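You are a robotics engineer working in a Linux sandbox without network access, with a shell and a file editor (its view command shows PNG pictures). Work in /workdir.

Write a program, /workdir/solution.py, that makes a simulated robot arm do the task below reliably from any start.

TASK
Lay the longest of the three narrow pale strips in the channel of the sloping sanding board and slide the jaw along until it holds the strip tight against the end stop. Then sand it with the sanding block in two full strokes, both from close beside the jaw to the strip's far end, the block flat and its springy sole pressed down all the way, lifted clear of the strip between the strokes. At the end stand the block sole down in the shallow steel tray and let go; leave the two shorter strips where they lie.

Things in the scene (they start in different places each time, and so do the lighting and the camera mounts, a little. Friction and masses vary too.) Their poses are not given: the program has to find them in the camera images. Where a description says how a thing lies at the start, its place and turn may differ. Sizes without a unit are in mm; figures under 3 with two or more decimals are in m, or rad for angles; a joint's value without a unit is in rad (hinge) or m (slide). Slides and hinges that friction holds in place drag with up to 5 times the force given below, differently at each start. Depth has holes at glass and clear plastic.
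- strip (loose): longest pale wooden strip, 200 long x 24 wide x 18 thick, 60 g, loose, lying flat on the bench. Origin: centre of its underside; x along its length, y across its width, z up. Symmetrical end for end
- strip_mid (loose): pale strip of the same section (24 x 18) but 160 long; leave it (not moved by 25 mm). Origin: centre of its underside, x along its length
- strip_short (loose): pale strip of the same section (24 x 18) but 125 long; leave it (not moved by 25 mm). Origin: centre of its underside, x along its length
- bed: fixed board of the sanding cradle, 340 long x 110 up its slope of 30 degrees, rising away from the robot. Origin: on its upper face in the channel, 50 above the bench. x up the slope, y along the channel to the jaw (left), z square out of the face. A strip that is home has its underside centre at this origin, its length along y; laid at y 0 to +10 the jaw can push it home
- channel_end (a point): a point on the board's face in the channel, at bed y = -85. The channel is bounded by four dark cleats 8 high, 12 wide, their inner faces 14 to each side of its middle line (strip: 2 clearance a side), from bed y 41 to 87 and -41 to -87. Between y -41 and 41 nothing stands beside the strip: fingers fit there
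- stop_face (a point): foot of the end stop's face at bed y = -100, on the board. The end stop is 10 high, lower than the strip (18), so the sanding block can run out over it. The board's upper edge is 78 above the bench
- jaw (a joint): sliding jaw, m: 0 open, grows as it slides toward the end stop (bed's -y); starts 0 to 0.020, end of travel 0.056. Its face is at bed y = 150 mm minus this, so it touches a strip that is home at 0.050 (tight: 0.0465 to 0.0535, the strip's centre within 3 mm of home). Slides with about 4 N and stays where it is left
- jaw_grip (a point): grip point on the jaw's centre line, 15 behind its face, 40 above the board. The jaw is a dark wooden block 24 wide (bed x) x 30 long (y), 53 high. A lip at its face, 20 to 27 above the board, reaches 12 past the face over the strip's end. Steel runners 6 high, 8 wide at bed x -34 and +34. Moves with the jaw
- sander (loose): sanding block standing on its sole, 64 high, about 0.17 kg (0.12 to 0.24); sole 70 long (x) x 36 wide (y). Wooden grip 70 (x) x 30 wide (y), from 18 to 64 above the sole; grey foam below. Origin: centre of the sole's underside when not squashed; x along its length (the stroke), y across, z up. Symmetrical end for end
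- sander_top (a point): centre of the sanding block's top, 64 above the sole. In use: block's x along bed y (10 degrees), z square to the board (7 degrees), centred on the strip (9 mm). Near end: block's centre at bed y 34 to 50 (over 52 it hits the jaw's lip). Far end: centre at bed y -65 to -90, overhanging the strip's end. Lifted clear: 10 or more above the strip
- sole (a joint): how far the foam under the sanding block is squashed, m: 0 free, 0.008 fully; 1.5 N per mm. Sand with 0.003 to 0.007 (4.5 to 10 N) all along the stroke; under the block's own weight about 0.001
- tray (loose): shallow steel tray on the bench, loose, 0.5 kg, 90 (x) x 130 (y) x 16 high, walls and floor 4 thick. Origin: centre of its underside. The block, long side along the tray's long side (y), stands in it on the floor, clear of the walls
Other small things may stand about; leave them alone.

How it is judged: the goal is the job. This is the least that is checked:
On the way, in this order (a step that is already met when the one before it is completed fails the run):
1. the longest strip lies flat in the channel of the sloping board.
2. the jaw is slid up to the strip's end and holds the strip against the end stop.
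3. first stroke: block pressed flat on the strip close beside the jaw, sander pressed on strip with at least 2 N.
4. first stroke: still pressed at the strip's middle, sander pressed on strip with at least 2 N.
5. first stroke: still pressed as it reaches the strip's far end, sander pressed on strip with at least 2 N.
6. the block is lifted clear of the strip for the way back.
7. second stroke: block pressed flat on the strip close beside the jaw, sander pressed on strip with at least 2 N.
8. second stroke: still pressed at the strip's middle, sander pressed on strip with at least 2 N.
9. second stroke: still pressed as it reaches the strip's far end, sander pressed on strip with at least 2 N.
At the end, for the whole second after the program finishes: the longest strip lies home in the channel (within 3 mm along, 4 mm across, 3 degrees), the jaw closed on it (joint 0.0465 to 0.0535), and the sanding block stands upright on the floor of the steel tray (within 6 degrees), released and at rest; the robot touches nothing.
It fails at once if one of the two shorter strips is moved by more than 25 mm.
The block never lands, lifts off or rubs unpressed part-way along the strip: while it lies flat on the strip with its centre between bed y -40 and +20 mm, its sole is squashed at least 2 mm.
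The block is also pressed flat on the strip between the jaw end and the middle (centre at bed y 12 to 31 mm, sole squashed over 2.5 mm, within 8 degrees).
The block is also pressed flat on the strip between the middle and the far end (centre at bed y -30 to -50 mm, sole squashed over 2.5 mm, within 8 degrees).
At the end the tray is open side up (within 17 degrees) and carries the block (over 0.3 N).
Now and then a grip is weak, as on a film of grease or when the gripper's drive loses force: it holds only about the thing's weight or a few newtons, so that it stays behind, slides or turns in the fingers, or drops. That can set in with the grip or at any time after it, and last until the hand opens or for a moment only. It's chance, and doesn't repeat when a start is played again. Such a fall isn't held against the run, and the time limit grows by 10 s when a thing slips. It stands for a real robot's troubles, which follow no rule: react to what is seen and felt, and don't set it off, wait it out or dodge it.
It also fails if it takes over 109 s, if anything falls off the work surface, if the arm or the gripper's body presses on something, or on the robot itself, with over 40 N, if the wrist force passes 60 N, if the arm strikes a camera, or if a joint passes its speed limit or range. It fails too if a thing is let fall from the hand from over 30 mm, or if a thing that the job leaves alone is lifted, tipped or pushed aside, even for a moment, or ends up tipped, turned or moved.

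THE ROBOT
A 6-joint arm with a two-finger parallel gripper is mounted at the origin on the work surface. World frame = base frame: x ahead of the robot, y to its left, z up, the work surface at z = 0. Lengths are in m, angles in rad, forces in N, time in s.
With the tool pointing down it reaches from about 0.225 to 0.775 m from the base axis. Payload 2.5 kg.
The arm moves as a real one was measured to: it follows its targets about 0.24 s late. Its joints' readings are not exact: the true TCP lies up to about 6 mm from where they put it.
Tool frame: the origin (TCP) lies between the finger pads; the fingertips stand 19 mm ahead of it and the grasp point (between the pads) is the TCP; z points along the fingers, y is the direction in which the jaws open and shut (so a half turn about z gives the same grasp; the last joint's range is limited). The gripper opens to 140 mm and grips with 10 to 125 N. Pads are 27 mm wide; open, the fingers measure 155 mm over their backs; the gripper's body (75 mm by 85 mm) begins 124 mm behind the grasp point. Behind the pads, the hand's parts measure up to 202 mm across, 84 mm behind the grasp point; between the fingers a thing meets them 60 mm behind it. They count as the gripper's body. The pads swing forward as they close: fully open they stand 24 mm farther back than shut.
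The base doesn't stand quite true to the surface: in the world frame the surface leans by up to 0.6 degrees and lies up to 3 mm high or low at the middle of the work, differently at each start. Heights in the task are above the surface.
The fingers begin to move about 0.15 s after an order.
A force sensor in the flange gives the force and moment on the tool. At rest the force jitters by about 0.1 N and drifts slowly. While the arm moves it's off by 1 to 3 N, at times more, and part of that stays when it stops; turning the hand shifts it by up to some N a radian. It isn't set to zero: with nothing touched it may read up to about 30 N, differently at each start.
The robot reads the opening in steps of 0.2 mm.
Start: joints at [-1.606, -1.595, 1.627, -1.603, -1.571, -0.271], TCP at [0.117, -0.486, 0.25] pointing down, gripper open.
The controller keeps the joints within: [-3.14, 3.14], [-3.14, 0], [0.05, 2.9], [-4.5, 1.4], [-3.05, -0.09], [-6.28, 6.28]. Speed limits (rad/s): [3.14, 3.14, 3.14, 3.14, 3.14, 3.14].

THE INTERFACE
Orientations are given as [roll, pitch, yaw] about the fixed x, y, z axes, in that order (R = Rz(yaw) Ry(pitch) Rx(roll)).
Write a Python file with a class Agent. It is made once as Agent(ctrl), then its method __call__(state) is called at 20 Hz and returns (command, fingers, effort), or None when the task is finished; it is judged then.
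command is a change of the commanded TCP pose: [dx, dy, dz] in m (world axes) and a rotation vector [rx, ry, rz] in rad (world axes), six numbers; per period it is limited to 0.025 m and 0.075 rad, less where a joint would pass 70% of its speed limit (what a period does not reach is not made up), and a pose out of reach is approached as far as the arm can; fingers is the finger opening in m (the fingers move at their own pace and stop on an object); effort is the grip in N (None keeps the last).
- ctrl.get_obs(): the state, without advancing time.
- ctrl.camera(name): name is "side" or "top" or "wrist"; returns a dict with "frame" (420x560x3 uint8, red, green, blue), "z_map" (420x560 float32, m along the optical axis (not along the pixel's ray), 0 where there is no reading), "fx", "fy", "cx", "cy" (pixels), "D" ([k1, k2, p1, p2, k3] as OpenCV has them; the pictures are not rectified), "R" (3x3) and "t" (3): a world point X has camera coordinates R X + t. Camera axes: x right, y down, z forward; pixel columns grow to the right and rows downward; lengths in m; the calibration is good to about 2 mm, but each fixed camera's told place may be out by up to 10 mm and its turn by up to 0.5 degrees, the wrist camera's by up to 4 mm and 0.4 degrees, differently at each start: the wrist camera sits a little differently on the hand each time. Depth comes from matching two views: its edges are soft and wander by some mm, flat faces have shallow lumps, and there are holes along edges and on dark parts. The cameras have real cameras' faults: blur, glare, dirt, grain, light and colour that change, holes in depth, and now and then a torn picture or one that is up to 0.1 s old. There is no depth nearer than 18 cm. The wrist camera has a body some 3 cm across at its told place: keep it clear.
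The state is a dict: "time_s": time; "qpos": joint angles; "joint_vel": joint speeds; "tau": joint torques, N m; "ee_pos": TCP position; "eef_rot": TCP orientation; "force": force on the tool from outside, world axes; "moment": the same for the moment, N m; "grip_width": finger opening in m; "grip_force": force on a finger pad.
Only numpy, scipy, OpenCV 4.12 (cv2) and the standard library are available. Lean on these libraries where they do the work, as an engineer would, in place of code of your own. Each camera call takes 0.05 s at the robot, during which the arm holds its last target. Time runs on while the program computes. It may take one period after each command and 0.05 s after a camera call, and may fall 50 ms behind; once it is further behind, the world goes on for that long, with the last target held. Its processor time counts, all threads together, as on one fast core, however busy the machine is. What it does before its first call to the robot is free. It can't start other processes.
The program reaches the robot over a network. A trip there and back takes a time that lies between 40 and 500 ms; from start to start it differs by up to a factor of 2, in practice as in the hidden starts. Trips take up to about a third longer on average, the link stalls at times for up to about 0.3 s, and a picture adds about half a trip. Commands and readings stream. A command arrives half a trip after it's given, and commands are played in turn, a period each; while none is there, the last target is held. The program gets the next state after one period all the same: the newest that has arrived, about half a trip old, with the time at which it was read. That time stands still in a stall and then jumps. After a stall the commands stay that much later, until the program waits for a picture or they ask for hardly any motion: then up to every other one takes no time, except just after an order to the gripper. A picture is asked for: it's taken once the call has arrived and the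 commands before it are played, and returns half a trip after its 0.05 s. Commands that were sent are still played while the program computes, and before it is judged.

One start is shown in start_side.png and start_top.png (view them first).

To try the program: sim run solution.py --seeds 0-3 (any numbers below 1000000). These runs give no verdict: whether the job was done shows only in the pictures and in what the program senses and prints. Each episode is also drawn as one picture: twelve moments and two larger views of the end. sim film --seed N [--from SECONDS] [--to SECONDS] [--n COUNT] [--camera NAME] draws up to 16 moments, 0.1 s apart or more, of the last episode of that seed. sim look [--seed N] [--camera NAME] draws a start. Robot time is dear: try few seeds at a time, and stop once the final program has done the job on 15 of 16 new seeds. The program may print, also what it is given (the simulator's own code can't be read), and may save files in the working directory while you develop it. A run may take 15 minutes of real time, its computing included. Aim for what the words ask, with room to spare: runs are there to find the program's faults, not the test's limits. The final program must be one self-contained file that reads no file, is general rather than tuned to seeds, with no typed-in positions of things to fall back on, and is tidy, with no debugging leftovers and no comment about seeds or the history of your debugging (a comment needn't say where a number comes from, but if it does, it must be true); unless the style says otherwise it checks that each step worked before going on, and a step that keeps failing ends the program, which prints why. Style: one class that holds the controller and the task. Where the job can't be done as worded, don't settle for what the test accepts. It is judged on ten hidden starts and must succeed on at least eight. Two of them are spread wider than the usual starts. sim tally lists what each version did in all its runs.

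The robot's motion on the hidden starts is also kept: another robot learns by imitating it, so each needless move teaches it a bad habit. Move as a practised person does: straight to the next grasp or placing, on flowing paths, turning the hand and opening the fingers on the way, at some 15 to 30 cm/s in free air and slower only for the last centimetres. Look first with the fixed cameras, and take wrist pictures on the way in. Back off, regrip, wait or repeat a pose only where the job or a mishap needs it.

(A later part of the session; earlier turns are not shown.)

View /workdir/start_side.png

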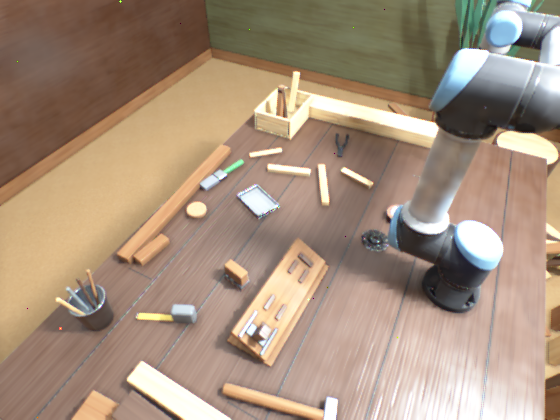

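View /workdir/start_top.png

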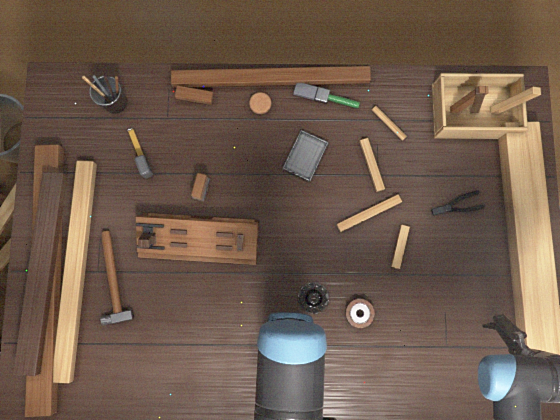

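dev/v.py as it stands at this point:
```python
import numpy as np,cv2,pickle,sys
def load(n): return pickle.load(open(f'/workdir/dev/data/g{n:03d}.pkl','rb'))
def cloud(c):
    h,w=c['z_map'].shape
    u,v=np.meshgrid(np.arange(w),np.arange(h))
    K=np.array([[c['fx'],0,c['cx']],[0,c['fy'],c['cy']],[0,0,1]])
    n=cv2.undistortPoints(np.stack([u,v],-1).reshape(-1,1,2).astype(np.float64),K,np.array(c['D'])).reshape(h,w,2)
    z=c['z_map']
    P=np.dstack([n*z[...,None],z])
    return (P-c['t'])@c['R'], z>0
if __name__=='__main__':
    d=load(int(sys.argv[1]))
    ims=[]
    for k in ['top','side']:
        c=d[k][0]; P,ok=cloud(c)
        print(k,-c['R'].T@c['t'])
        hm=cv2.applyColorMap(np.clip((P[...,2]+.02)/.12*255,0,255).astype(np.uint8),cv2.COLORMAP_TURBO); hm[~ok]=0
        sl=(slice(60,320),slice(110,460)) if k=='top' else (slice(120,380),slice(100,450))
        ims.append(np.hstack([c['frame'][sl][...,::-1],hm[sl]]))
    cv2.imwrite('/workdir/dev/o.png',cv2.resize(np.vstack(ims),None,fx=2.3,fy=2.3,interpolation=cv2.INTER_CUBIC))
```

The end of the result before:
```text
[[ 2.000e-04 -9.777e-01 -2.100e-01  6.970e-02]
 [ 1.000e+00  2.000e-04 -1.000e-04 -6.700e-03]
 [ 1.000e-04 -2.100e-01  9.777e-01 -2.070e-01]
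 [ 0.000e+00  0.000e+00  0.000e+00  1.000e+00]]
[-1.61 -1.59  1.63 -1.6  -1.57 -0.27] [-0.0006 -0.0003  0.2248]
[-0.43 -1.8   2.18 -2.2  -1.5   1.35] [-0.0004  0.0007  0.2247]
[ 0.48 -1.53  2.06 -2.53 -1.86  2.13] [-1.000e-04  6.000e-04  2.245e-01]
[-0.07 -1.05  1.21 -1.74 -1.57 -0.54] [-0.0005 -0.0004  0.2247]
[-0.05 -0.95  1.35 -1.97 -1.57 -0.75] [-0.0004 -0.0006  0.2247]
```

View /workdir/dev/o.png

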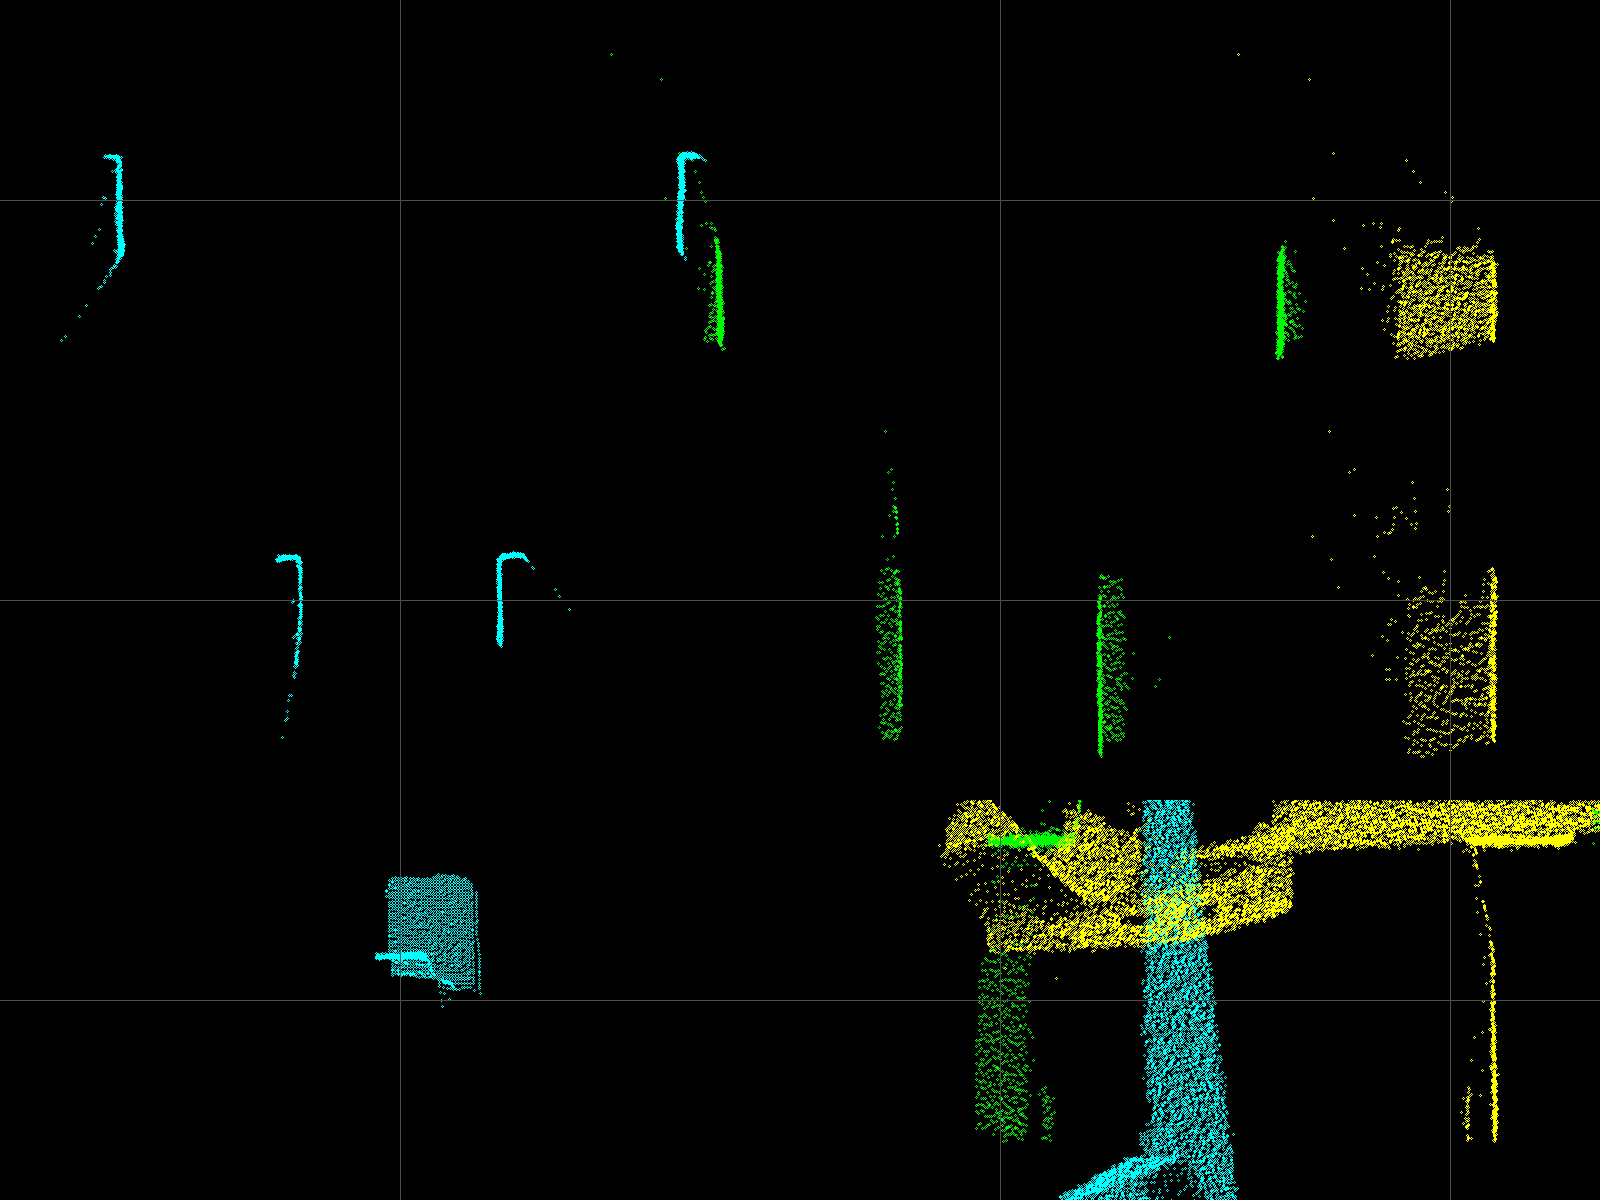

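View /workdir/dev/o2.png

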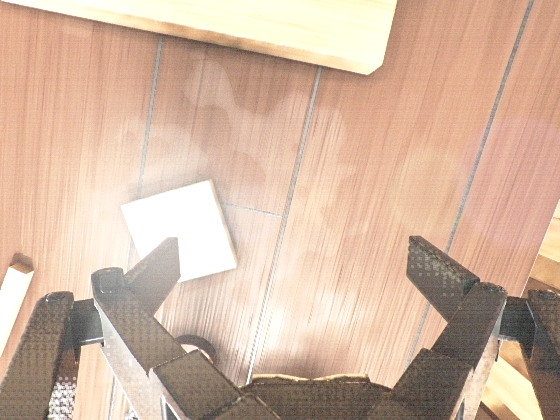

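```bash
cd /workdir; cat > solution.py <<'E'
"""Clamp the longest strip in the sanding cradle, sand it twice and put the block away.

Poses are 4x4 matrices in the world frame; lengths are in m. The task is a chain of
generators, each of which yields one commanded tool pose per control period.
"""
import cv2
import numpy as np
from numpy.linalg import inv, norm
from scipy import fft, ndimage
from scipy.spatial.transform import Rotation

PERIOD = 0.05
FAST, NEAR, SLOW, STROKE = 0.28, 0.15, 0.05, 0.07  # m/s
TURN_RATE, JOINT_RATE = 1.3, 1.7  # rad/s
WRIST_BACK, WRIST_ASIDE = 0.324, 0.1333  # wrist centre: behind the TCP, beside the base axis
TIP, PAD_HALF = 0.019, 0.0135
DOWN = np.diag([1.0, -1.0, -1.0, 1.0])  # turns a frame with z up into a tool frame

SLOPE = np.radians(30)
STRIP_W, STRIP_H, BLOCK_W, BLOCK_H, TRAY_FLOOR = 0.024, 0.018, 0.030, 0.064, 0.004
STRIP_GRIP, BLOCK_GRIP = TIP + 0.004, 0.046  # TCP above the thing's underside
LAY_Y, NEAR_END, FAR_END = 0.006, 0.042, -0.078  # along the channel
JAW_BACK, JAW_TIGHT = 0.180, 0.050
SOLE_RATE, SQUASH = 1500.0, 0.005  # N/m, m
ARM_RATE = 9000.0  # N/m
TRIES = 4

# Outlines as boxes: x from, x to, y from, y to, top, height of the step round it.
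STRIPS = [[(-n / 2, n / 2, -0.012, 0.012, STRIP_H, STRIP_H)] for n in (0.200, 0.160, 0.125)]
STRIP = STRIPS[0]
BLOCK = [(-0.035, 0.035, -0.015, 0.015, BLOCK_H, 0.020)]
TRAY = [(-0.045, 0.045, -0.065, 0.065, 0.016, 0.016)]
BOARD = [(-0.055, 0.055, -0.155, 0.185, 0.0, 0.012)]
CLEATS = [(x, x + 0.012, y, y + 0.046, 0.008, 0.008)
          for x in (-0.026, 0.014) for y in (-0.087, 0.041)]
BED = BOARD + CLEATS + [(-0.026, 0.026, -0.118, -0.100, 0.010, 0.010)]
JAW = [(-0.012, 0.012, 0.150, JAW_BACK, 0.053, 0.020)]

CELL, MAP_CORNER, MAP_SHAPE = 0.004, np.array([0.12, -0.64]), (192, 320)


def frame(x=0.0, y=0.0, z=0.0, yaw=0.0, slope=0.0):
    """A pose whose x axis rises at `slope` toward `yaw`."""
    pose = np.eye(4)
    pose[:3, :3] = Rotation.from_euler("yz", [-slope, yaw]).as_matrix()
    pose[:3, 3] = x, y, z
    return pose


def apply(pose, points):
    return points @ pose[:3, :3].T + pose[:3, 3]


def yaw_of(pose):
    return np.arctan2(pose[1, 0], pose[0, 0])


def facing(pose, yaw):
    """The pose or its half turn about its own z, whichever points nearer to `yaw`."""
    return pose if np.cos(yaw_of(pose) - yaw) >= 0 else pose @ frame(yaw=np.pi)


def at_height(pose, z):
    return frame(z=z - pose[2, 3]) @ pose


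class Agent:
    def __init__(self, ctrl):
        cv2.setNumThreads(1)
        self.ctrl = ctrl
        self.state = self.target = None
        self.opening, self.effort = 0.14, 20.0
        self.force_zero = np.zeros(3)
        self.mount = None  # told pose of the wrist camera in the tool frame
        self.mount_error = np.zeros(3)
        self.top_error = np.eye(4)  # takes poses seen from the top to where the wrist sees them
        self.steps = self.run()

    def __call__(self, state):
        self.state = state
        if self.target is None:
            self.target = self.tool()
        try:
            pose = next(self.steps)
        except StopIteration:
            return None
        except RuntimeError as reason:
            print(f"Stopped: {reason}")
            return None
        turn = Rotation.from_matrix(pose[:3, :3] @ self.target[:3, :3].T).as_rotvec()
        command = np.r_[pose[:3, 3] - self.target[:3, 3], turn]
        self.target = pose
        return command, self.opening, self.effort

    # ------------------------------------------------------------------ senses

    def tool(self):
        pose = frame(*self.state["ee_pos"])
        pose[:3, :3] = Rotation.from_euler("xyz", self.state["eef_rot"]).as_matrix()
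        return pose

    def force(self):
        """Force on the tool in its own axes, counted from the last `tare`."""
        return self.state["force"] @ self.tool()[:3, :3] - self.force_zero

    def tare(self):
        self.force_zero = self.force_zero + self.force()

    def holds(self, width):
        return abs(self.state["grip_width"] - width) < 0.004

    # ------------------------------------------------------------------ motion

    def hold(self, seconds):
        """Keep the target; returns the mean force meanwhile."""
        forces = []
        for _ in range(round(seconds / PERIOD)):
            yield self.target
            forces.append(self.force())
        return np.mean(forces, axis=0)

    def plan(self, legs):
        """Yield (pose, opening) per period along legs of (pose, speed[, opening]), corners rounded."""
        start = Rotation.from_matrix(self.target[:3, :3])
        nodes, times, openings = [np.r_[self.target[:3, 3], 0, 0, 0]], [0.0], [self.opening]
        for pose, speed, *opening in legs:
            turn = Rotation.from_matrix(pose[:3, :3]) * start.inv()
            part = np.linspace(nodes[-1], np.r_[pose[:3, 3], turn.as_rotvec()], 13)
            along = (Rotation.from_rotvec(part[:, 3:]) * start).apply([0, 0, WRIST_BACK])
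            x, y, _ = (part[:, :3] - along).T
            base = np.arctan2(y, x) - np.arcsin(np.minimum(WRIST_ASIDE / np.hypot(x, y), 1))
            step, swing = np.diff(part, axis=0), np.diff(np.unwrap(base))
            needs = [norm(step[:, :3], axis=1) / speed, norm(step[:, 3:], axis=1) / TURN_RATE,
                     abs(swing) / JOINT_RATE, abs(swing - step[:, 5]) / JOINT_RATE]
            times += list(times[-1] + np.cumsum(np.max(needs, axis=0) + 1e-6))
            nodes += list(part[1:])
            openings += (opening or openings[-1:]) * len(step)
        clock = np.arange(-2 * PERIOD, times[-1] + 4 * PERIOD, PERIOD)
        path = np.stack([np.interp(clock, times, axis) for axis in np.transpose(nodes)], axis=1)
        for time, node in zip(clock, ndimage.uniform_filter1d(path, 7, axis=0, mode="nearest")):
            pose = frame(*node[:3])
            pose[:3, :3] = (Rotation.from_rotvec(node[3:]) * start).as_matrix()
            yield pose, openings[min(np.searchsorted(times, time), len(times) - 1)]

    def move(self, *legs, until=lambda: False):
        """Follow the legs; returns False if `until` cut the move short."""
        for pose, self.opening in self.plan(legs):
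            if until():
                return False
            yield pose
        return True

    def creep(self, goal, speed, limit):
        """Go straight to `goal`, or stop where more than `limit` N resists; returns True if it did."""
        way = goal[:3, 3] - self.target[:3, 3]
        length, done = norm(way), 0.0
        way /= length
        for _ in range(round((2 * length / speed + 2) / PERIOD)):
            reached = length + (self.state["ee_pos"] - goal[:3, 3]) @ way
            if -self.force() @ (way @ goal[:3, :3]) > limit:
                yield frame(*way * (min(done, reached + limit / ARM_RATE) - length)) @ goal
                return True
            if reached > length - 0.0007:
                break
            # The target leads the arm by little, which bounds the force in spite of the delay.
            done = max(done, min(done + speed * PERIOD, reached + 0.005, length))
            yield frame(*way * (done - length)) @ goal
        return False

    def grip(self, width, effort):
        """Close the fingers; returns whether they stopped on something of this width."""
        yield from self.hold(0.1)
        self.opening, self.effort = 0.0, effort
        widths = [self.state["grip_width"]]
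        while len(widths) < 40:
            yield self.target
            widths.append(self.state["grip_width"])
            if np.ptp(widths[-3:]) < 0.0005 and self.state["grip_force"] > 0.5 * effort:
                break
        return self.holds(width)

    def release(self, opening):
        self.opening = opening
        for _ in range(40):
            yield self.target
            if self.state["grip_width"] > opening - 0.008:
                return
        raise RuntimeError("the fingers do not open")

    # ------------------------------------------------------------------ pictures

    def picture(self, name):
        """A rectified picture, with its depth as world points (nan where there is none)."""
        shot = self.ctrl.camera(name)
        lens = np.array([[shot["fx"], 0, shot["cx"]], [0, shot["fy"], shot["cy"]], [0, 0, 1]])
        size = shot["z_map"].shape
        maps = cv2.initUndistortRectifyMap(lens, np.asarray(shot["D"]), None, lens, size[::-1], cv2.CV_32FC1)
        depth = cv2.remap(shot["z_map"], *maps, cv2.INTER_NEAREST)
        depth[depth <= 0] = np.nan
        row, col = np.indices(size)
        rays = np.dstack([(col - shot["cx"]) / shot["fx"], (row - shot["cy"]) / shot["fy"], np.ones(size)])
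        pose = np.eye(4)
        pose[:3] = np.c_[shot["R"], shot["t"]]
        view = {"lens": lens, "pose": inv(pose), "cloud": (rays * depth[..., None]).astype(np.float32),
                "colour": cv2.remap(shot["frame"], *maps, cv2.INTER_LINEAR).astype(np.float32)}
        if name == "wrist" and self.mount is not None:
            view["tool"] = view["pose"] @ inv(self.mount)
            view["pose"] = view["tool"] @ frame(*-self.mount_error) @ self.mount
        return view

    def look(self, settle=0.25):
        """A wrist picture once the arm has all but stopped."""
        yield from self.hold(settle)
        return self.picture("wrist")

    @staticmethod
    def points(view, pose):
        """The picture's points in the frame `pose`."""
        return cv2.transform(view["cloud"], (inv(pose) @ view["pose"])[:3])

    def calibrate_wrist_camera(self):
        """Find how far the camera's told place is out, from the inner faces of the open pads."""
        view = self.picture("wrist")
        self.mount = inv(self.tool()) @ view["pose"]
        points = self.points(view, self.tool()).reshape(-1, 3)
        errors = []
        for side in (-0.5, 0.5):
            pad = points - [0, side * self.state["grip_width"], TIP - 0.024]
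            pad = pad[np.all(abs(pad) < [0.022, 0.010, 0.030], axis=1)]
            if len(pad) > 300:
                y = np.median(pad[:, 1])
                face = pad[abs(pad[:, 1] - y) < 0.0008]
                errors.append([np.percentile(face[:, 0], [2, 98]).mean(), y, np.percentile(face[:, 2], 98) + 0.002])
        if errors:
            self.mount_error = np.clip(np.mean(errors, axis=0), -0.006, 0.006)

    def fit_face(self, view, pose, half, level, reach, narrow=False):
        """Shift and tilt `pose` so that its plane z = level lies on the seen face of half size `half`.

        A narrow face is not tilted across. Returns None if there is no such face within reach.
        """
        points = self.points(view, pose @ frame(z=level)).reshape(-1, 3)
        points = points[np.all(abs(points) < [*half, reach], axis=1)]
        if len(points) < 150:
            return None
        points = points[::1 + len(points) // 6000].astype(float)
        counts, bins = np.histogram(points[:, 2], np.arange(-reach, reach + 0.002, 0.002))
        terms = np.c_[points[:, 0], points[:, 1] * (not narrow), np.ones(len(points))]
        plane = np.array([0, 0, bins[ndimage.gaussian_filter1d(counts * 1.0, 1).argmax()] + 0.001])
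        for band in (0.006, 0.004, 0.004, 0.003, 0.002):
            near = abs(points[:, 2] - terms @ plane) < band
            plane = np.linalg.lstsq(terms[near], points[near, 2], rcond=None)[0]
        change = frame(z=level + plane[2])
        change[:3, :3] = Rotation.from_rotvec(np.arctan([plane[1], -plane[0], 0])).as_matrix()
        return pose @ change @ frame(z=-level)

    def edge_profiles(self, view, pose, boxes, offsets):
        """Cut the boxes' outlines into pieces and rate each piece as an edge at each outward offset.

        Returns the pieces' centres, their normals, the ratings from depth and from colour (0 to 1),
        and how much of each piece is in sight.
        """
        to_camera = inv(view["pose"]) @ pose
        eye = inv(to_camera)[:3, 3]
        pieces = []
        for x0, x1, y0, y1, top, drop in boxes:
            corners = np.array([[x0, y0], [x1, y0], [x1, y1], [x0, y1], [x0, y0]])
            for a, b in zip(corners, corners[1:]):
                count = int(norm(b - a) / 0.025) + 1
                span, normal = (b - a) / count, np.array([b[1] - a[1], a[0] - b[0]]) / norm(b - a)
                # A wall that faces the camera shows its step half way down.
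                z = top - drop / 2 * (normal @ (eye[:2] - a) > 0)
                pieces += [np.r_[a + span * (k + 0.5), z, span, 0, normal, 0, top, drop] for k in range(count)]
        centre, span, normal, top, drop = np.split(np.array(pieces)[:, None, None], [3, 6, 9, 10], axis=-1)
        grid = centre + span * np.linspace(-0.4, 0.4, 14)[:, None, None] + normal * offsets[:, None]
        pixels = apply(to_camera, grid) @ view["lens"].T
        pixels = (pixels[..., :2] / pixels[..., 2:]).astype(np.float32).reshape(-1, len(offsets), 2)

        def sample(image):
            return cv2.remap(image, pixels, None, cv2.INTER_LINEAR).reshape(*grid.shape[:3], -1)

        height = self.points(view, pose)[..., 2]
        hole = np.isnan(height)
        seen = cv2.medianBlur((~hole).astype(np.uint8), 5).astype(np.float32)
        height = np.where(hole, cv2.medianBlur(np.nan_to_num(height, nan=-1.0), 5), height)
        pixel = norm(eye) / view["lens"][0, 0]
        sigma = max(1.3 * pixel / (offsets[1] - offsets[0]), 1.0)
        height = sample(height)
        clear = (sample(seen) > 0.9) & (height < top + 0.006 + 2 * pixel)
        clear = ndimage.minimum_filter1d(clear, 2 * round(2 * sigma) + 1, axis=2, mode="nearest")

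        def slope(values):
            steps = ndimage.gaussian_filter1d(values, sigma, axis=2, order=1, mode="nearest")
            return (steps * clear).mean(axis=1) * sigma * np.sqrt(2 * np.pi)

        by_depth = -slope(np.clip((height - top) / drop + 1, 0, 1))[..., 0]
        by_colour = norm(slope(sample(view["colour"])), axis=-1)
        by_colour /= by_colour.max(axis=1, keepdims=True) + 10
        return centre[:, 0, 0], normal[:, 0, 0], by_depth, by_colour, clear.mean(axis=(1, 3))

    def fit_outline(self, view, pose, boxes, reach, turn):
        """Slide and turn `pose` in its own plane until the boxes' outlines lie on the seen edges.

        Returns the pose and how well the edges match (0 to 1) for the sides that run along x and y.
        """
        size = np.abs(np.array(boxes)[:, :4]).max()
        for count in (12, 8, 6):
            shifts, turns = np.linspace(-reach, reach, 2 * count + 1), np.linspace(-turn, turn, 13)
            limit = reach + turn * size + 0.003 * norm(view["pose"][:3, 3] - pose[:3, 3]) / 0.3
            offsets = np.linspace(-limit, limit, 101)
            centre, normal, by_depth, by_colour, sight = self.edge_profiles(view, pose, boxes, offsets)
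            moves = np.stack(np.meshgrid(shifts, shifts, turns), axis=-1).reshape(-1, 3)
            levers = np.c_[normal[:, :2], np.cross(centre, normal)[:, 2]]
            score = sum(np.interp(moves @ lever, offsets, rating)
                        for lever, rating in zip(levers, by_depth + 0.7 * by_colour))
            best = moves[score.argmax()]
            pose = pose @ frame(*best[:2], yaw=best[2])
            reach, turn = reach / 4, turn / 3
        found, sight = (np.array([np.interp(best @ lever, offsets, row) for lever, row in zip(levers, rows)])
                        for rows in (by_depth, sight))
        ends = abs(normal[:, 0]) > 0.5
        return pose, np.array([found[side].sum() / max(sight[side].sum(), 1.0) for side in (~ends, ends)])

    # ------------------------------------------------------------------ finding things

    def overview(self):
        """The top picture, levelled on the bench, and the spectra of its maps of height and colour."""
        view = self.picture("top")
        middle = frame(x=0.5)
        bench = self.fit_face(view, middle, (0.3, 0.45), 0.0, 0.04)
        if bench is None:
            raise RuntimeError("the top camera does not show the bench")
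        view["pose"] = middle @ inv(bench) @ view["pose"]
        points = self.points(view, np.eye(4)).reshape(-1, 3)
        red, _, blue = (cv2.GaussianBlur(view["colour"], (0, 0), 1) + 8).reshape(-1, 3).T
        cells = (points[:, :2] - MAP_CORNER) / CELL + 0.5
        inside = np.all((cells > 0) & (cells < MAP_SHAPE), axis=1) & (abs(points[:, 2] - 0.06) < 0.08)
        cells = np.ravel_multi_index(cells[inside].astype(int).T, MAP_SHAPE)
        count, height, warmth = (
            cv2.GaussianBlur(np.bincount(cells, values[inside], np.prod(MAP_SHAPE)).reshape(MAP_SHAPE), (0, 0), 0.6)
            for values in (np.ones(len(points)), points[:, 2], (red - blue) / (red + blue)))
        seen = count > 0.2
        height, warmth = height / (count + 1e-6), warmth / (count + 1e-6)
        warmth = np.clip(warmth - np.median(warmth[seen]), -0.15, 0.05)
        view["spectra"] = fft.rfft2(np.float32([height ** 2, height, np.ones(MAP_SHAPE), warmth] * seen))
        return view

    @staticmethod
    def search(view, box, relief, wooden, yaws, count=1):
        """The best places for a thing in the overview: its footprint `box` raised to relief(x, y).

        `wooden` weighs a colour warmer (positive) or greyer (negative) than the thing's surroundings.
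        """
        x0, x1, y0, y1 = box[:4]
        radius = int(np.hypot(max(-x0, x1), max(-y0, y1)) / CELL) + 8
        u, v = np.mgrid[-radius:radius + 1, -radius:radius + 1] * CELL
        costs = []
        for yaw in np.radians(yaws):
            x, y = u * np.cos(yaw) + v * np.sin(yaw), v * np.cos(yaw) - u * np.sin(yaw)
            inside = np.minimum.reduce([x - x0, x1 - x, y - y0, y1 - y])
            body, window = np.clip(inside / 0.01 + 0.5, 0, 1), inside > -0.02
            shape, ring = body * relief(x, y), window & (body == 0)
            kernels = np.array([window, -2 * shape, 0.5 * shape ** 2]) / np.sum(shape ** 2)
            tint = wooden * (ring / ring.sum() - body / body.sum())
            spectra = fft.rfft2(np.float32([*kernels, tint]), s=MAP_SHAPE)
            costs.append(fft.irfft2(np.sum(view["spectra"] * spectra.conj(), axis=0), s=MAP_SHAPE))
        costs = np.roll(costs, (radius, radius), axis=(1, 2))
        places = np.moveaxis(np.indices(MAP_SHAPE), 0, -1) * CELL + MAP_CORNER
        best = np.where(abs(norm(places, axis=-1) - 0.53) < 0.29, costs.min(axis=0), np.inf)
        poses = []
        for _ in range(count):
            i, j = np.unravel_index(best.argmin(), MAP_SHAPE)
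            poses.append(frame(*places[i, j], yaw=np.radians(yaws[costs[:, i, j].argmin()])))
            best[norm(places - places[i, j], axis=-1) < 0.04] = np.inf
        return poses

    def survey(self):
        """Rough poses of everything from the top camera."""
        view = self.overview()
        half_turn = np.arange(0, 180, 6)
        strips = self.search(view, STRIP[0], lambda x, y: STRIP_H, 1, half_turn, count=4)
        fits = [self.fit_outline(view, pose, STRIP, 0.012, 0.08) for pose in strips]
        self.strips = [pose for pose, match in sorted(fits, key=lambda fit: -fit[1].prod())]
        block, = self.search(view, BLOCK[0], lambda x, y: BLOCK_H, 2, half_turn[::2])
        self.block, _ = self.fit_outline(view, block, BLOCK, 0.008, 0.15)
        tray, = self.search(view, TRAY[0], lambda x, y: 0.005 + 0.004 * ((abs(x) > 0.035) | (abs(y) > 0.055)),
                            -4, half_turn[::2])
        self.tray, _ = self.fit_outline(view, tray, TRAY, 0.010, 0.15)
        bed, = self.search(view, (-0.048, 0.048, *BOARD[0][2:4]), lambda x, y: 0.05 + x * np.tan(SLOPE),
                           0, np.arange(-48, 49, 6))
        self.bed, _ = self.fit_outline(view, bed @ frame(z=0.05, slope=SLOPE), BOARD, 0.010, 0.08)

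    def locate(self, view, rough, boxes, reach=0.03, turn=0.2):
        """Refine the pose of a thing standing on the bench; None if it is not seen there."""
        bench = self.fit_face(view, rough, (0.14, 0.14), 0.0, 0.02)
        if bench is None:
            return None
        pose, match = self.fit_outline(view, bench, boxes, reach, turn)
        return frame(*pose[:3, 3], yaw=yaw_of(pose)) if match.min() > 0.35 else None

    def locate_tilted(self, view, rough, boxes, reach=0.015):
        """Refine the pose of the strip or block where it is held or lies on the board."""
        _, half_x, _, half_y, top, _ = boxes[0]
        pose = self.fit_face(view, rough, (half_x, half_y - 0.003), top, 0.015, narrow=True)
        if pose is None:
            return None
        pose, match = self.fit_outline(view, pose, boxes, reach, 0.03)
        return pose if match.min() > 0.35 else None

    def locate_bed(self, view):
        board = self.fit_face(view, self.bed, (0.04, 0.14), 0.0, 0.02)
        if board is None:
            return None
        pose, match = self.fit_outline(view, board, BED, 0.02, 0.06)
        return pose if match.min() > 0.35 else None

    # ------------------------------------------------------------------ the job

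    def over_bed(self, y, z):
        """Tool square to the board above the channel, its camera toward the end stop."""
        return self.bed @ frame(0, y, z, yaw=-np.pi / 2) @ DOWN

    def take_strip(self):
        rough = facing(self.strips[0], np.radians(-60))
        yield from self.move((rough @ frame(z=0.12) @ DOWN, FAST, STRIP_W + 0.022))
        view = yield from self.look()
        strip = self.locate(view, rough, STRIP)
        if strip is None:
            raise RuntimeError("strip not found")
        self.top_error = frame(*(strip - rough)[:3, 3])
        self.bed = self.top_error @ self.bed
        grasp = strip @ frame(z=STRIP_GRIP) @ DOWN
        yield from self.move((frame(z=0.04) @ grasp, NEAR), (frame(z=0.012) @ grasp, NEAR), (grasp, SLOW))
        if not (yield from self.grip(STRIP_W, 20.0)):
            raise RuntimeError("strip not gripped")

    def lay_strip(self):
        yield from self.move((at_height(self.target, 0.15), FAST), (self.over_bed(LAY_Y, 0.10), FAST),
                             (self.over_bed(LAY_Y, 0.088), NEAR))
        view = yield from self.look(0.35)
        strip = self.locate_tilted(view, view["tool"] @ DOWN @ frame(z=-STRIP_GRIP), STRIP)
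        bed = self.locate_bed(view)
        if strip is None or bed is None:
            raise RuntimeError("strip or bed not seen")
        self.bed = bed
        self.tare()
        laid = bed @ frame(y=LAY_Y, yaw=-np.pi / 2) @ inv(strip) @ view["tool"]
        yield from self.move((laid @ frame(z=-0.03), NEAR), (laid @ frame(z=-0.010), SLOW))
        yield from self.creep(laid @ frame(z=0.0007), 0.012, 4.0)
        if (inv(laid) @ self.tool())[2, 3] < -0.003:
            raise RuntimeError("strip caught")
        yield from self.release(STRIP_W + 0.018)

    def close_jaw(self):
        behind = JAW_BACK + PAD_HALF + 0.008
        yield from self.move((self.over_bed(LAY_Y, 0.07), NEAR), (self.over_bed(0.10, 0.09), FAST, 0.002),
                             (self.over_bed(behind, 0.088), FAST))
        view = yield from self.look()
        strip = self.locate_tilted(view, self.bed @ frame(y=LAY_Y, yaw=-np.pi / 2), STRIP)
        jaw, _ = self.fit_outline(view, self.bed @ frame(y=-0.01), JAW, 0.016, 0.0)
        travel = -(inv(self.bed) @ jaw)[1, 3]
        self.tare()
        tight = JAW_BACK + PAD_HALF - JAW_TIGHT
        yield from self.move((self.over_bed(behind - travel, 0.05), NEAR), (self.over_bed(tight + 0.003, 0.05), SLOW))
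        drag = yield from self.hold(0.15)
        yield from self.creep(self.over_bed(tight - 0.009, 0.05), 0.006, 8.0 - drag[0])

    def take_block(self):
        rough = facing(self.top_error @ self.block, yaw_of(self.target))
        here = self.target @ frame(x=-0.006)
        yield from self.move((here, SLOW), (at_height(here, 0.16), FAST),
                             (rough @ frame(z=0.15) @ DOWN, FAST, BLOCK_W + 0.026))
        view = yield from self.look()
        block = self.locate(view, rough, BLOCK)
        if block is None:
            raise RuntimeError("block not found")
        self.top_error = frame(*(block - self.block)[:3, 3])
        grasp = block @ frame(z=BLOCK_GRIP) @ DOWN
        yield from self.move((frame(z=0.05) @ grasp, NEAR), (frame(z=0.012) @ grasp, NEAR), (grasp, SLOW))
        if not (yield from self.grip(BLOCK_W, 60.0)):
            raise RuntimeError("block not gripped")
        self.in_hand = inv(grasp) @ block

    def on_strip(self, y, gap):
        """Tool pose that has the block's sole `gap` above the strip."""
        return self.bed @ frame(0, y, STRIP_H + gap, yaw=-np.pi / 2) @ inv(self.in_hand)

    def see_block_in_hand(self):
        view = yield from self.look()
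        block = self.locate_tilted(view, view["tool"] @ self.in_hand, BLOCK)
        if block is None:
            raise RuntimeError("block not seen in hand")
        self.in_hand = inv(view["tool"]) @ block
        self.tare()
        return view

    def stroke(self):
        yield from self.see_block_in_hand()
        depth = SQUASH + SQUASH * SOLE_RATE / ARM_RATE
        yield from self.move((self.on_strip(NEAR_END, 0.003), SLOW * 2), (self.on_strip(NEAR_END, -depth), 0.025))
        yield from self.hold(0.4)
        force = yield from self.hold(0.15)
        depth += (SQUASH * SOLE_RATE + force[2]) / SOLE_RATE
        yield from self.move((self.on_strip(NEAR_END, -depth), 0.025), (self.on_strip(FAR_END, -depth), STROKE))

    def sand(self):
        above = self.on_strip(NEAR_END, 0.025)
        yield from self.move((at_height(self.target, 0.17), FAST), (at_height(above, 0.18), FAST), (above, NEAR))
        yield from self.stroke()
        yield from self.move((self.on_strip(FAR_END, 0.025), NEAR), (self.on_strip(NEAR_END, 0.025), FAST))
        yield from self.stroke()

    def put_block_away(self):
        rough = facing(self.top_error @ self.tray @ frame(yaw=np.pi / 2), yaw_of(self.target))
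        clear = self.on_strip(FAR_END, 0.03)
        above = rough @ frame(z=0.06) @ inv(self.in_hand)
        yield from self.move((clear, NEAR), (at_height(clear, 0.17), FAST), (at_height(above, 0.16), FAST), (above, NEAR))
        view = yield from self.see_block_in_hand()
        tray = self.locate(view, rough @ frame(yaw=-np.pi / 2), TRAY)
        if tray is None:
            raise RuntimeError("tray not found")
        stood = tray @ frame(z=TRAY_FLOOR - 0.0015, yaw=np.pi / 2) @ inv(self.in_hand)
        yield from self.move((frame(z=0.012) @ stood, NEAR), (stood, 0.03))
        yield from self.hold(0.15)
        yield from self.release(BLOCK_W + 0.026)
        yield from self.move((frame(z=0.09) @ stood, NEAR))
        view = yield from self.look()
        block = self.locate(view, tray @ frame(yaw=np.pi / 2), BLOCK)

    def run(self):
        self.calibrate_wrist_camera()
        self.survey()
        yield from self.take_strip()
        yield from self.lay_strip()
        yield from self.close_jaw()
        yield from self.take_block()
        yield from self.sand()
        yield from self.put_block_away()
E
cat > dev/off.py <<'E'
import sys; sys.path.insert(0,'/workdir')
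import solution as S, numpy as np, pickle, time, cv2, glob
from v import load
class C:
    def __init__(s,d): s.d=d
    def camera(s,k): return s.d[k][0]
def p3(T): return f'{T[0,3]:.3f} {T[1,3]:6.3f} {np.degrees(S.yaw_of(T)):6.1f}'
def draw(im,view,pose,boxes,col,k=1):
    for x0,x1,y0,y1,t,_ in boxes:
        p=S.apply(np.linalg.inv(view['pose'])@pose,np.array([[x0,y0,t],[x1,y0,t],[x1,y1,t],[x0,y1,t]]))@view['lens'].T
        cv2.polylines(im,[(((p[:,:2]/p[:,2:]+.5)*k-.5)*16).astype('i4')],True,col,1,cv2.LINE_AA,4)
if __name__=='__main__':
    ims=[]
    for n in range(16):
        d=load(n); a=S.Agent(C(d)); a.state=d['st']
        if n==0: a.calibrate_wrist_camera(); print(a.mount_error)
        fo=a.fit_outline; ms=[]
        def f(*x): r=fo(*x); ms.append(r[1].round(2)); return r
        a.fit_outline=f
        t=time.process_time(); a.survey(); print(n,round(time.process_time()-t,2),*ms)
        v=a.overview(); im=v['colour'][...,::-1].astype('u1').copy()
        for p,b in [(a.strips[0],S.STRIP),(a.block,S.BLOCK),(a.tray,S.TRAY),(a.bed,S.BED)]: draw(im,v,p,b,(0,255,0))
        ims.append(im[50:330,80:480])
    cv2.imwrite('o.png',np.vstack([np.hstack(ims[i*4:i*4+4]) for i in range(4)]))
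E
cd dev; OMP_NUM_THREADS=1 python3 off.py
```

View /workdir/dev/o.png

```text
[-1.41557563e-03 -7.71693885e-06 -4.54980394e-03]
0 0.24 [0.56 0.5 ] [0.48 0.32] [0.7  0.36] [0.48 0.35] [0.46 0.27] [0.36 0.26] [0.67 0.56]
1 0.23 [0.57 0.59] [0.39 0.31] [0.45 0.37] [0.66 0.39] [0.63 0.53] [0.19 0.3 ] [0.74 0.57]
2 0.22 [0.66 0.57] [0.45 0.16] [0.7  0.35] [ 0.58 -0.01] [0.43 0.18] [0.25 0.38] [0.69 0.59]
3 0.22 [0.48 0.27] [0.56 0.6 ] [0.68 0.28] [0.49 0.29] [0.64 0.46] [0.32 0.2 ] [0.6  0.52]
4 0.23 [0.58 0.54] [0.49 0.28] [0.73 0.36] [0.53 0.07] [0.31 0.33] [0.32 0.27] [0.6  0.59]
5 0.23 [0.57 0.68] [0.65 0.35] [0.49 0.32] [0.43 0.03] [0.46 0.32] [0.38 0.28] [0.72 0.51]
6 0.24 [0.57 0.58] [0.52 0.25] [0.7  0.28] [0.47 0.02] [0.36 0.31] [0.29 0.3 ] [0.62 0.58]
7 0.24 [0.56 0.53] [0.66 0.49] [0.51 0.33] [0.48 0.05] [0.62 0.45] [0.19 0.27] [0.59 0.56]
8 0.23 [0.61 0.54] [0.49 0.22] [0.69 0.29] [0.49 0.36] [0.46 0.33] [0.28 0.3 ] [0.85 0.63]
9 0.23 [0.56 0.66] [0.48 0.39] [0.68 0.31] [0.48 0.27] [0.43 0.35] [0.32 0.25] [0.63 0.56]
10 0.22 [0.59 0.51] [0.75 0.46] [0.46 0.3 ] [0.44 0.  ] [0.4  0.19] [0.23 0.19] [0.65 0.54]
11 0.22 [0.57 0.58] [0.47 0.31] [0.46 0.13] [0.44 0.02] [0.52 0.37] [0.24 0.23] [0.82 0.55]
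12 0.23 [0.56 0.65] [0.48 0.33] [0.7  0.33] [0.49 0.02] [0.45 0.4 ] [0.32 0.34] [0.73 0.57]
13 0.22 [0.61 0.6 ] [0.68 0.39] [0.45 0.01] [0.54 0.05] [0.62 0.5 ] [0.29 0.38] [0.89 0.56]
14 0.22 [0.59 0.49] [0.52 0.27] [0.66 0.3 ] [0.51 0.27] [0.49 0.4 ] [0.27 0.22] [0.67 0.51]
15 0.22 [0.59 0.5 ] [0.48 0.37] [0.69 0.34] [0.4  0.26] [0.53 0.54] [0.28 0.31] [0.36 0.54]
```

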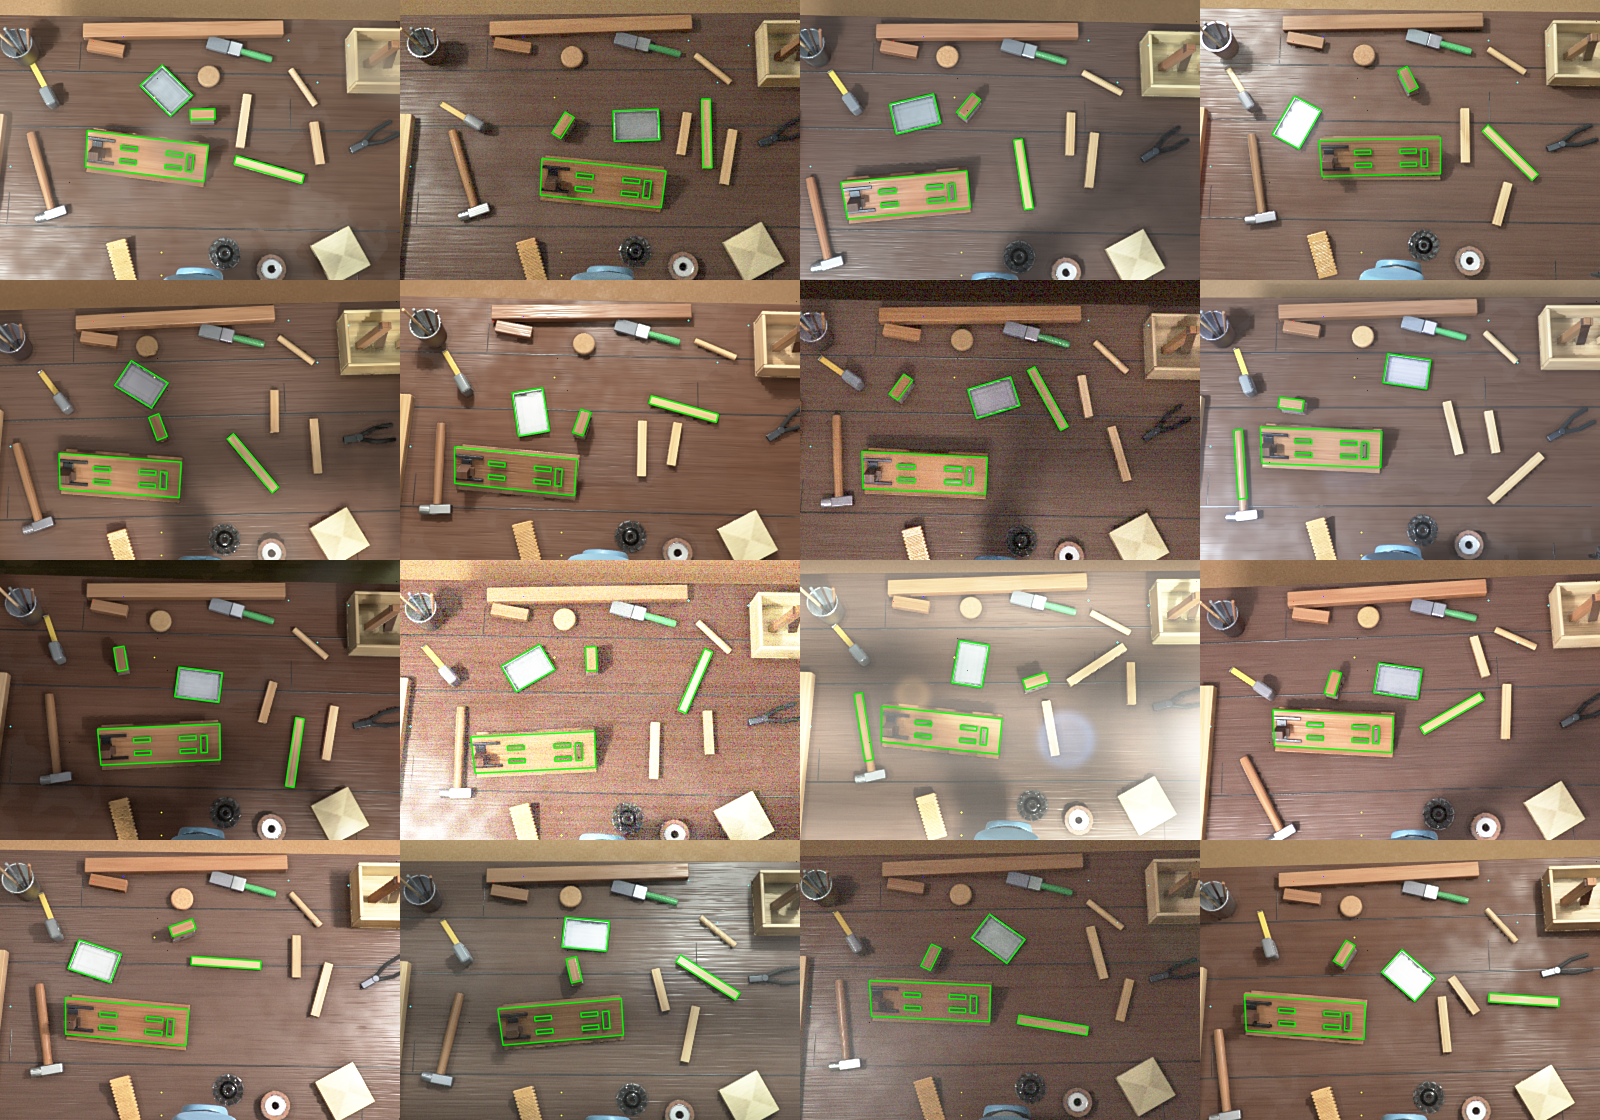

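```bash
cd /workdir; python3 - <<'E'
s=open('solution.py').read()
s=s.replace('''        ends = abs(normal[:, 0]) > 0.5
        return pose, np.array([found[side].sum() / max(sight[side].sum(), 1.0) for side in (~ends, ends)])
''','''        sides = [normal[:, :2] @ way > 0.5 for way in ([1, 0], [-1, 0], [0, 1], [0, -1])]
        matches = [found[side].sum() / sight[side].sum() for side in sides if sight[side].sum() > 0.3]
        return pose, min(matches) if len(matches) >= 3 else 0.0
''')
s=s.replace("Returns the pose and how well the edges match (0 to 1) for the sides that run along x and y.","Returns the pose and how well the worst of the sides in sight matches (0 to 1).")
s=s.replace("match.min()","match").replace("-fit[1].prod()","-fit[1]")
open('solution.py','w').write(s)
E
cat > dev/hook.py <<'E'

import pickle as _pk, os as _os, time as _tm
_Base = Agent
class _Ctrl:
    def __init__(s, c, o): s.c, s.o = c, o
    def get_obs(s): return s.c.get_obs()
    def camera(s, n):
        r = s.c.camera(n); s.o.shots.append((n, r, len(s.o.log))); return r
class Agent(_Base):
    def __init__(s, c):
        s.shots, s.log, s.fits, s.marks = [], [], [], []
        super().__init__(_Ctrl(c, s))
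        for name in [n for n in dir(_Base) if n in ('take_strip lay_strip close_jaw take_block sand stroke put_block_away recover regrip stand_up find_fallen set_down pick').split()]:
            s._wrap(name)
        s._sab = _os.path.exists('/workdir/dev/sab.py') and compile(open('/workdir/dev/sab.py').read(),'sab','exec')
    def _wrap(s, name):
        f = getattr(s, name)
        def g(*a, **k):
            s.marks.append((name, len(s.log), s.state['time_s'])); return (yield from f(*a, **k))
        setattr(s, name, g)
    def picture(s, n):
        v = super().picture(n); v['n'] = len(s.shots) - 1; return v
    def fit_outline(s, view, pose, boxes, reach, turn, *a, **k):
        r = super().fit_outline(view, pose, boxes, reach, turn, *a, **k)
        s.fits.append((view['n'], view['pose'], view['lens'], view.get('tool'), pose, boxes, reach, turn, r)); return r
    def __call__(s, st):
        try: r = super().__call__(st)
        except Exception:
            import traceback; print(traceback.format_exc()); r = None
        if r is not None and s._sab:
            env = dict(s=s, r=r, st=st, np=np); exec(s._sab, env); r = env['r']
        s.log.append((st, s.target, s.opening, s.force_zero))
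        if r is None:
            key = int(abs(s.shots[1][1]['t'] * 1e6).sum()) % 100000
            _pk.dump(dict(log=s.log, shots=s.shots, fits=s.fits, marks=s.marks, bed=getattr(s,'bed',None), me=s.mount_error), open(f'/workdir/dev/data/r{key}.pkl', 'wb'))
            print(f'r{key}', 'mount', (s.mount_error * 1e3).round(1), ' '.join(f'{m[0]}@{m[2]:.1f}' for m in s.marks))
        return r
E
cat > dev/run.sh <<'E'
cd /workdir; cat solution.py dev/hook.py > dev/t.py; sim run dev/t.py --seeds $1
E
cat > dev/show.py <<'E'
import sys; from off import *
inv=np.linalg.inv
d=pickle.load(open(f'data/{sys.argv[1]}.pkl','rb'))
ims=[]
for i,(n,shot,_) in enumerate(d['shots']):
    fs=[f for f in d['fits'] if f[0]==i]
    if i==0: continue
    K=np.array([[shot['fx'],0,shot['cx']],[0,shot['fy'],shot['cy']],[0,0,1]])
    im=cv2.undistort(shot['frame'],K,np.array(shot['D']))[...,::-1].copy()
    for _,vp,lens,tool,p0,b,_,_,(p,m) in fs:
        draw(im,dict(pose=vp,lens=lens),p,b,(0,200,0) if m>.35 else (0,0,255))
        ch=inv(p0)@p
        if n=='wrist':
            ih=inv(tool)@p; print(i,len(b),np.round(b[0][1]*2e3),f'm={m:.2f} shift',(ch[:3,3]*1e3).round(1),f'{np.degrees(S.yaw_of(ch)):.2f}','in tool',(ih[:3,3]*1e3).round(1),S.Rotation.from_matrix((S.DOWN@ih)[:3,:3]).as_euler('xyz',degrees=True).round(2))
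    cv2.putText(im,str(i),(85,25),0,.8,(255,0,0),2)
    ims.append(im[:380,80:480])
while len(ims)%4: ims.append(ims[0]*0)
cv2.imwrite('o.png',np.vstack([np.hstack(ims[i:i+4]) for i in range(0,len(ims),4)]))
E
cat > dev/tr.py <<'E'
import sys; from off import *
inv=np.linalg.inv
d=pickle.load(open(f'data/{sys.argv[1]}.pkl','rb')); a,b=map(float,sys.argv[2:4]); k=int(sys.argv[4]) if len(sys.argv)>4 else 2
for st,T,o,fz in d['log'][::k]:
    if a<=st['time_s']<=b:
        R=S.Rotation.from_euler('xyz',st['eef_rot']).as_matrix(); B=inv(d['bed'])
        print(f"{st['time_s']:.2f}",(S.apply(B,T[:3,3])*1e3).round(1),(S.apply(B,st['ee_pos'])*1e3).round(1),(st['force']@R-fz).round(1),round(st['grip_width']*1e3,1),round(st['grip_force'],1))
E
cd dev; OMP_NUM_THREADS=1 python3 off.py; bash run.sh 0-0
```

```text
[-1.41557563e-03 -7.71693885e-06 -4.54980394e-03]
0 0.24 0.42 -0.01 0.01 0.14 0.16 0.26 0.33
1 0.24 0.57 0.04 0.09 -0.02 0.51 0.14 0.28
2 0.24 0.52 -0.01 -0.03 -0.05 0.12 0.22 0.32
3 0.24 0.06 0.53 -0.06 -0.0 0.3 0.15 0.27
4 0.25 0.46 -0.01 -0.11 -0.0 0.15 0.23 0.36
5 0.23 0.57 -0.02 0.03 0.01 0.05 0.27 0.26
6 0.24 0.55 -0.02 0.02 -0.01 0.11 0.28 0.32
7 0.23 0.51 0.02 0.01 0.01 0.37 0.14 0.26
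8 0.24 0.38 -0.03 -0.01 0.1 0.12 0.19 0.34
9 0.25 0.54 0.05 0.04 0.13 0.27 0.2 0.33
10 0.24 0.49 -0.01 -0.02 -0.06 0.06 0.15 0.34
11 0.24 0.57 0.03 0.06 0.01 0.14 0.21 0.26
12 0.24 0.54 -0.01 -0.04 0.01 0.05 0.22 0.33
13 0.24 0.5 0.01 -0.0 0.02 0.26 0.27 0.32
14 0.24 0.48 -0.02 -0.13 0.03 0.26 0.13 0.27
15 0.25 0.49 0.07 -0.03 -0.04 0.44 0.25 0.24
seed 0: ran (21.77 s, 0.26 s of it while the program computed)
  peaks (forces smoothed over 0.04 s; joint_speed as a share of its limit): {'wrist_N': 31.04, 'joint_speed': 0.28}
  printed:
    Stopped: block not found
    r92828 mount [-1.5 -0.1 -3.9] take_strip@0.0 lay_strip@5.5 close_jaw@11.8 take_block@17.9
seed 0 drawn, picture: /workdir/pics/film_18_0.png
1 run
```

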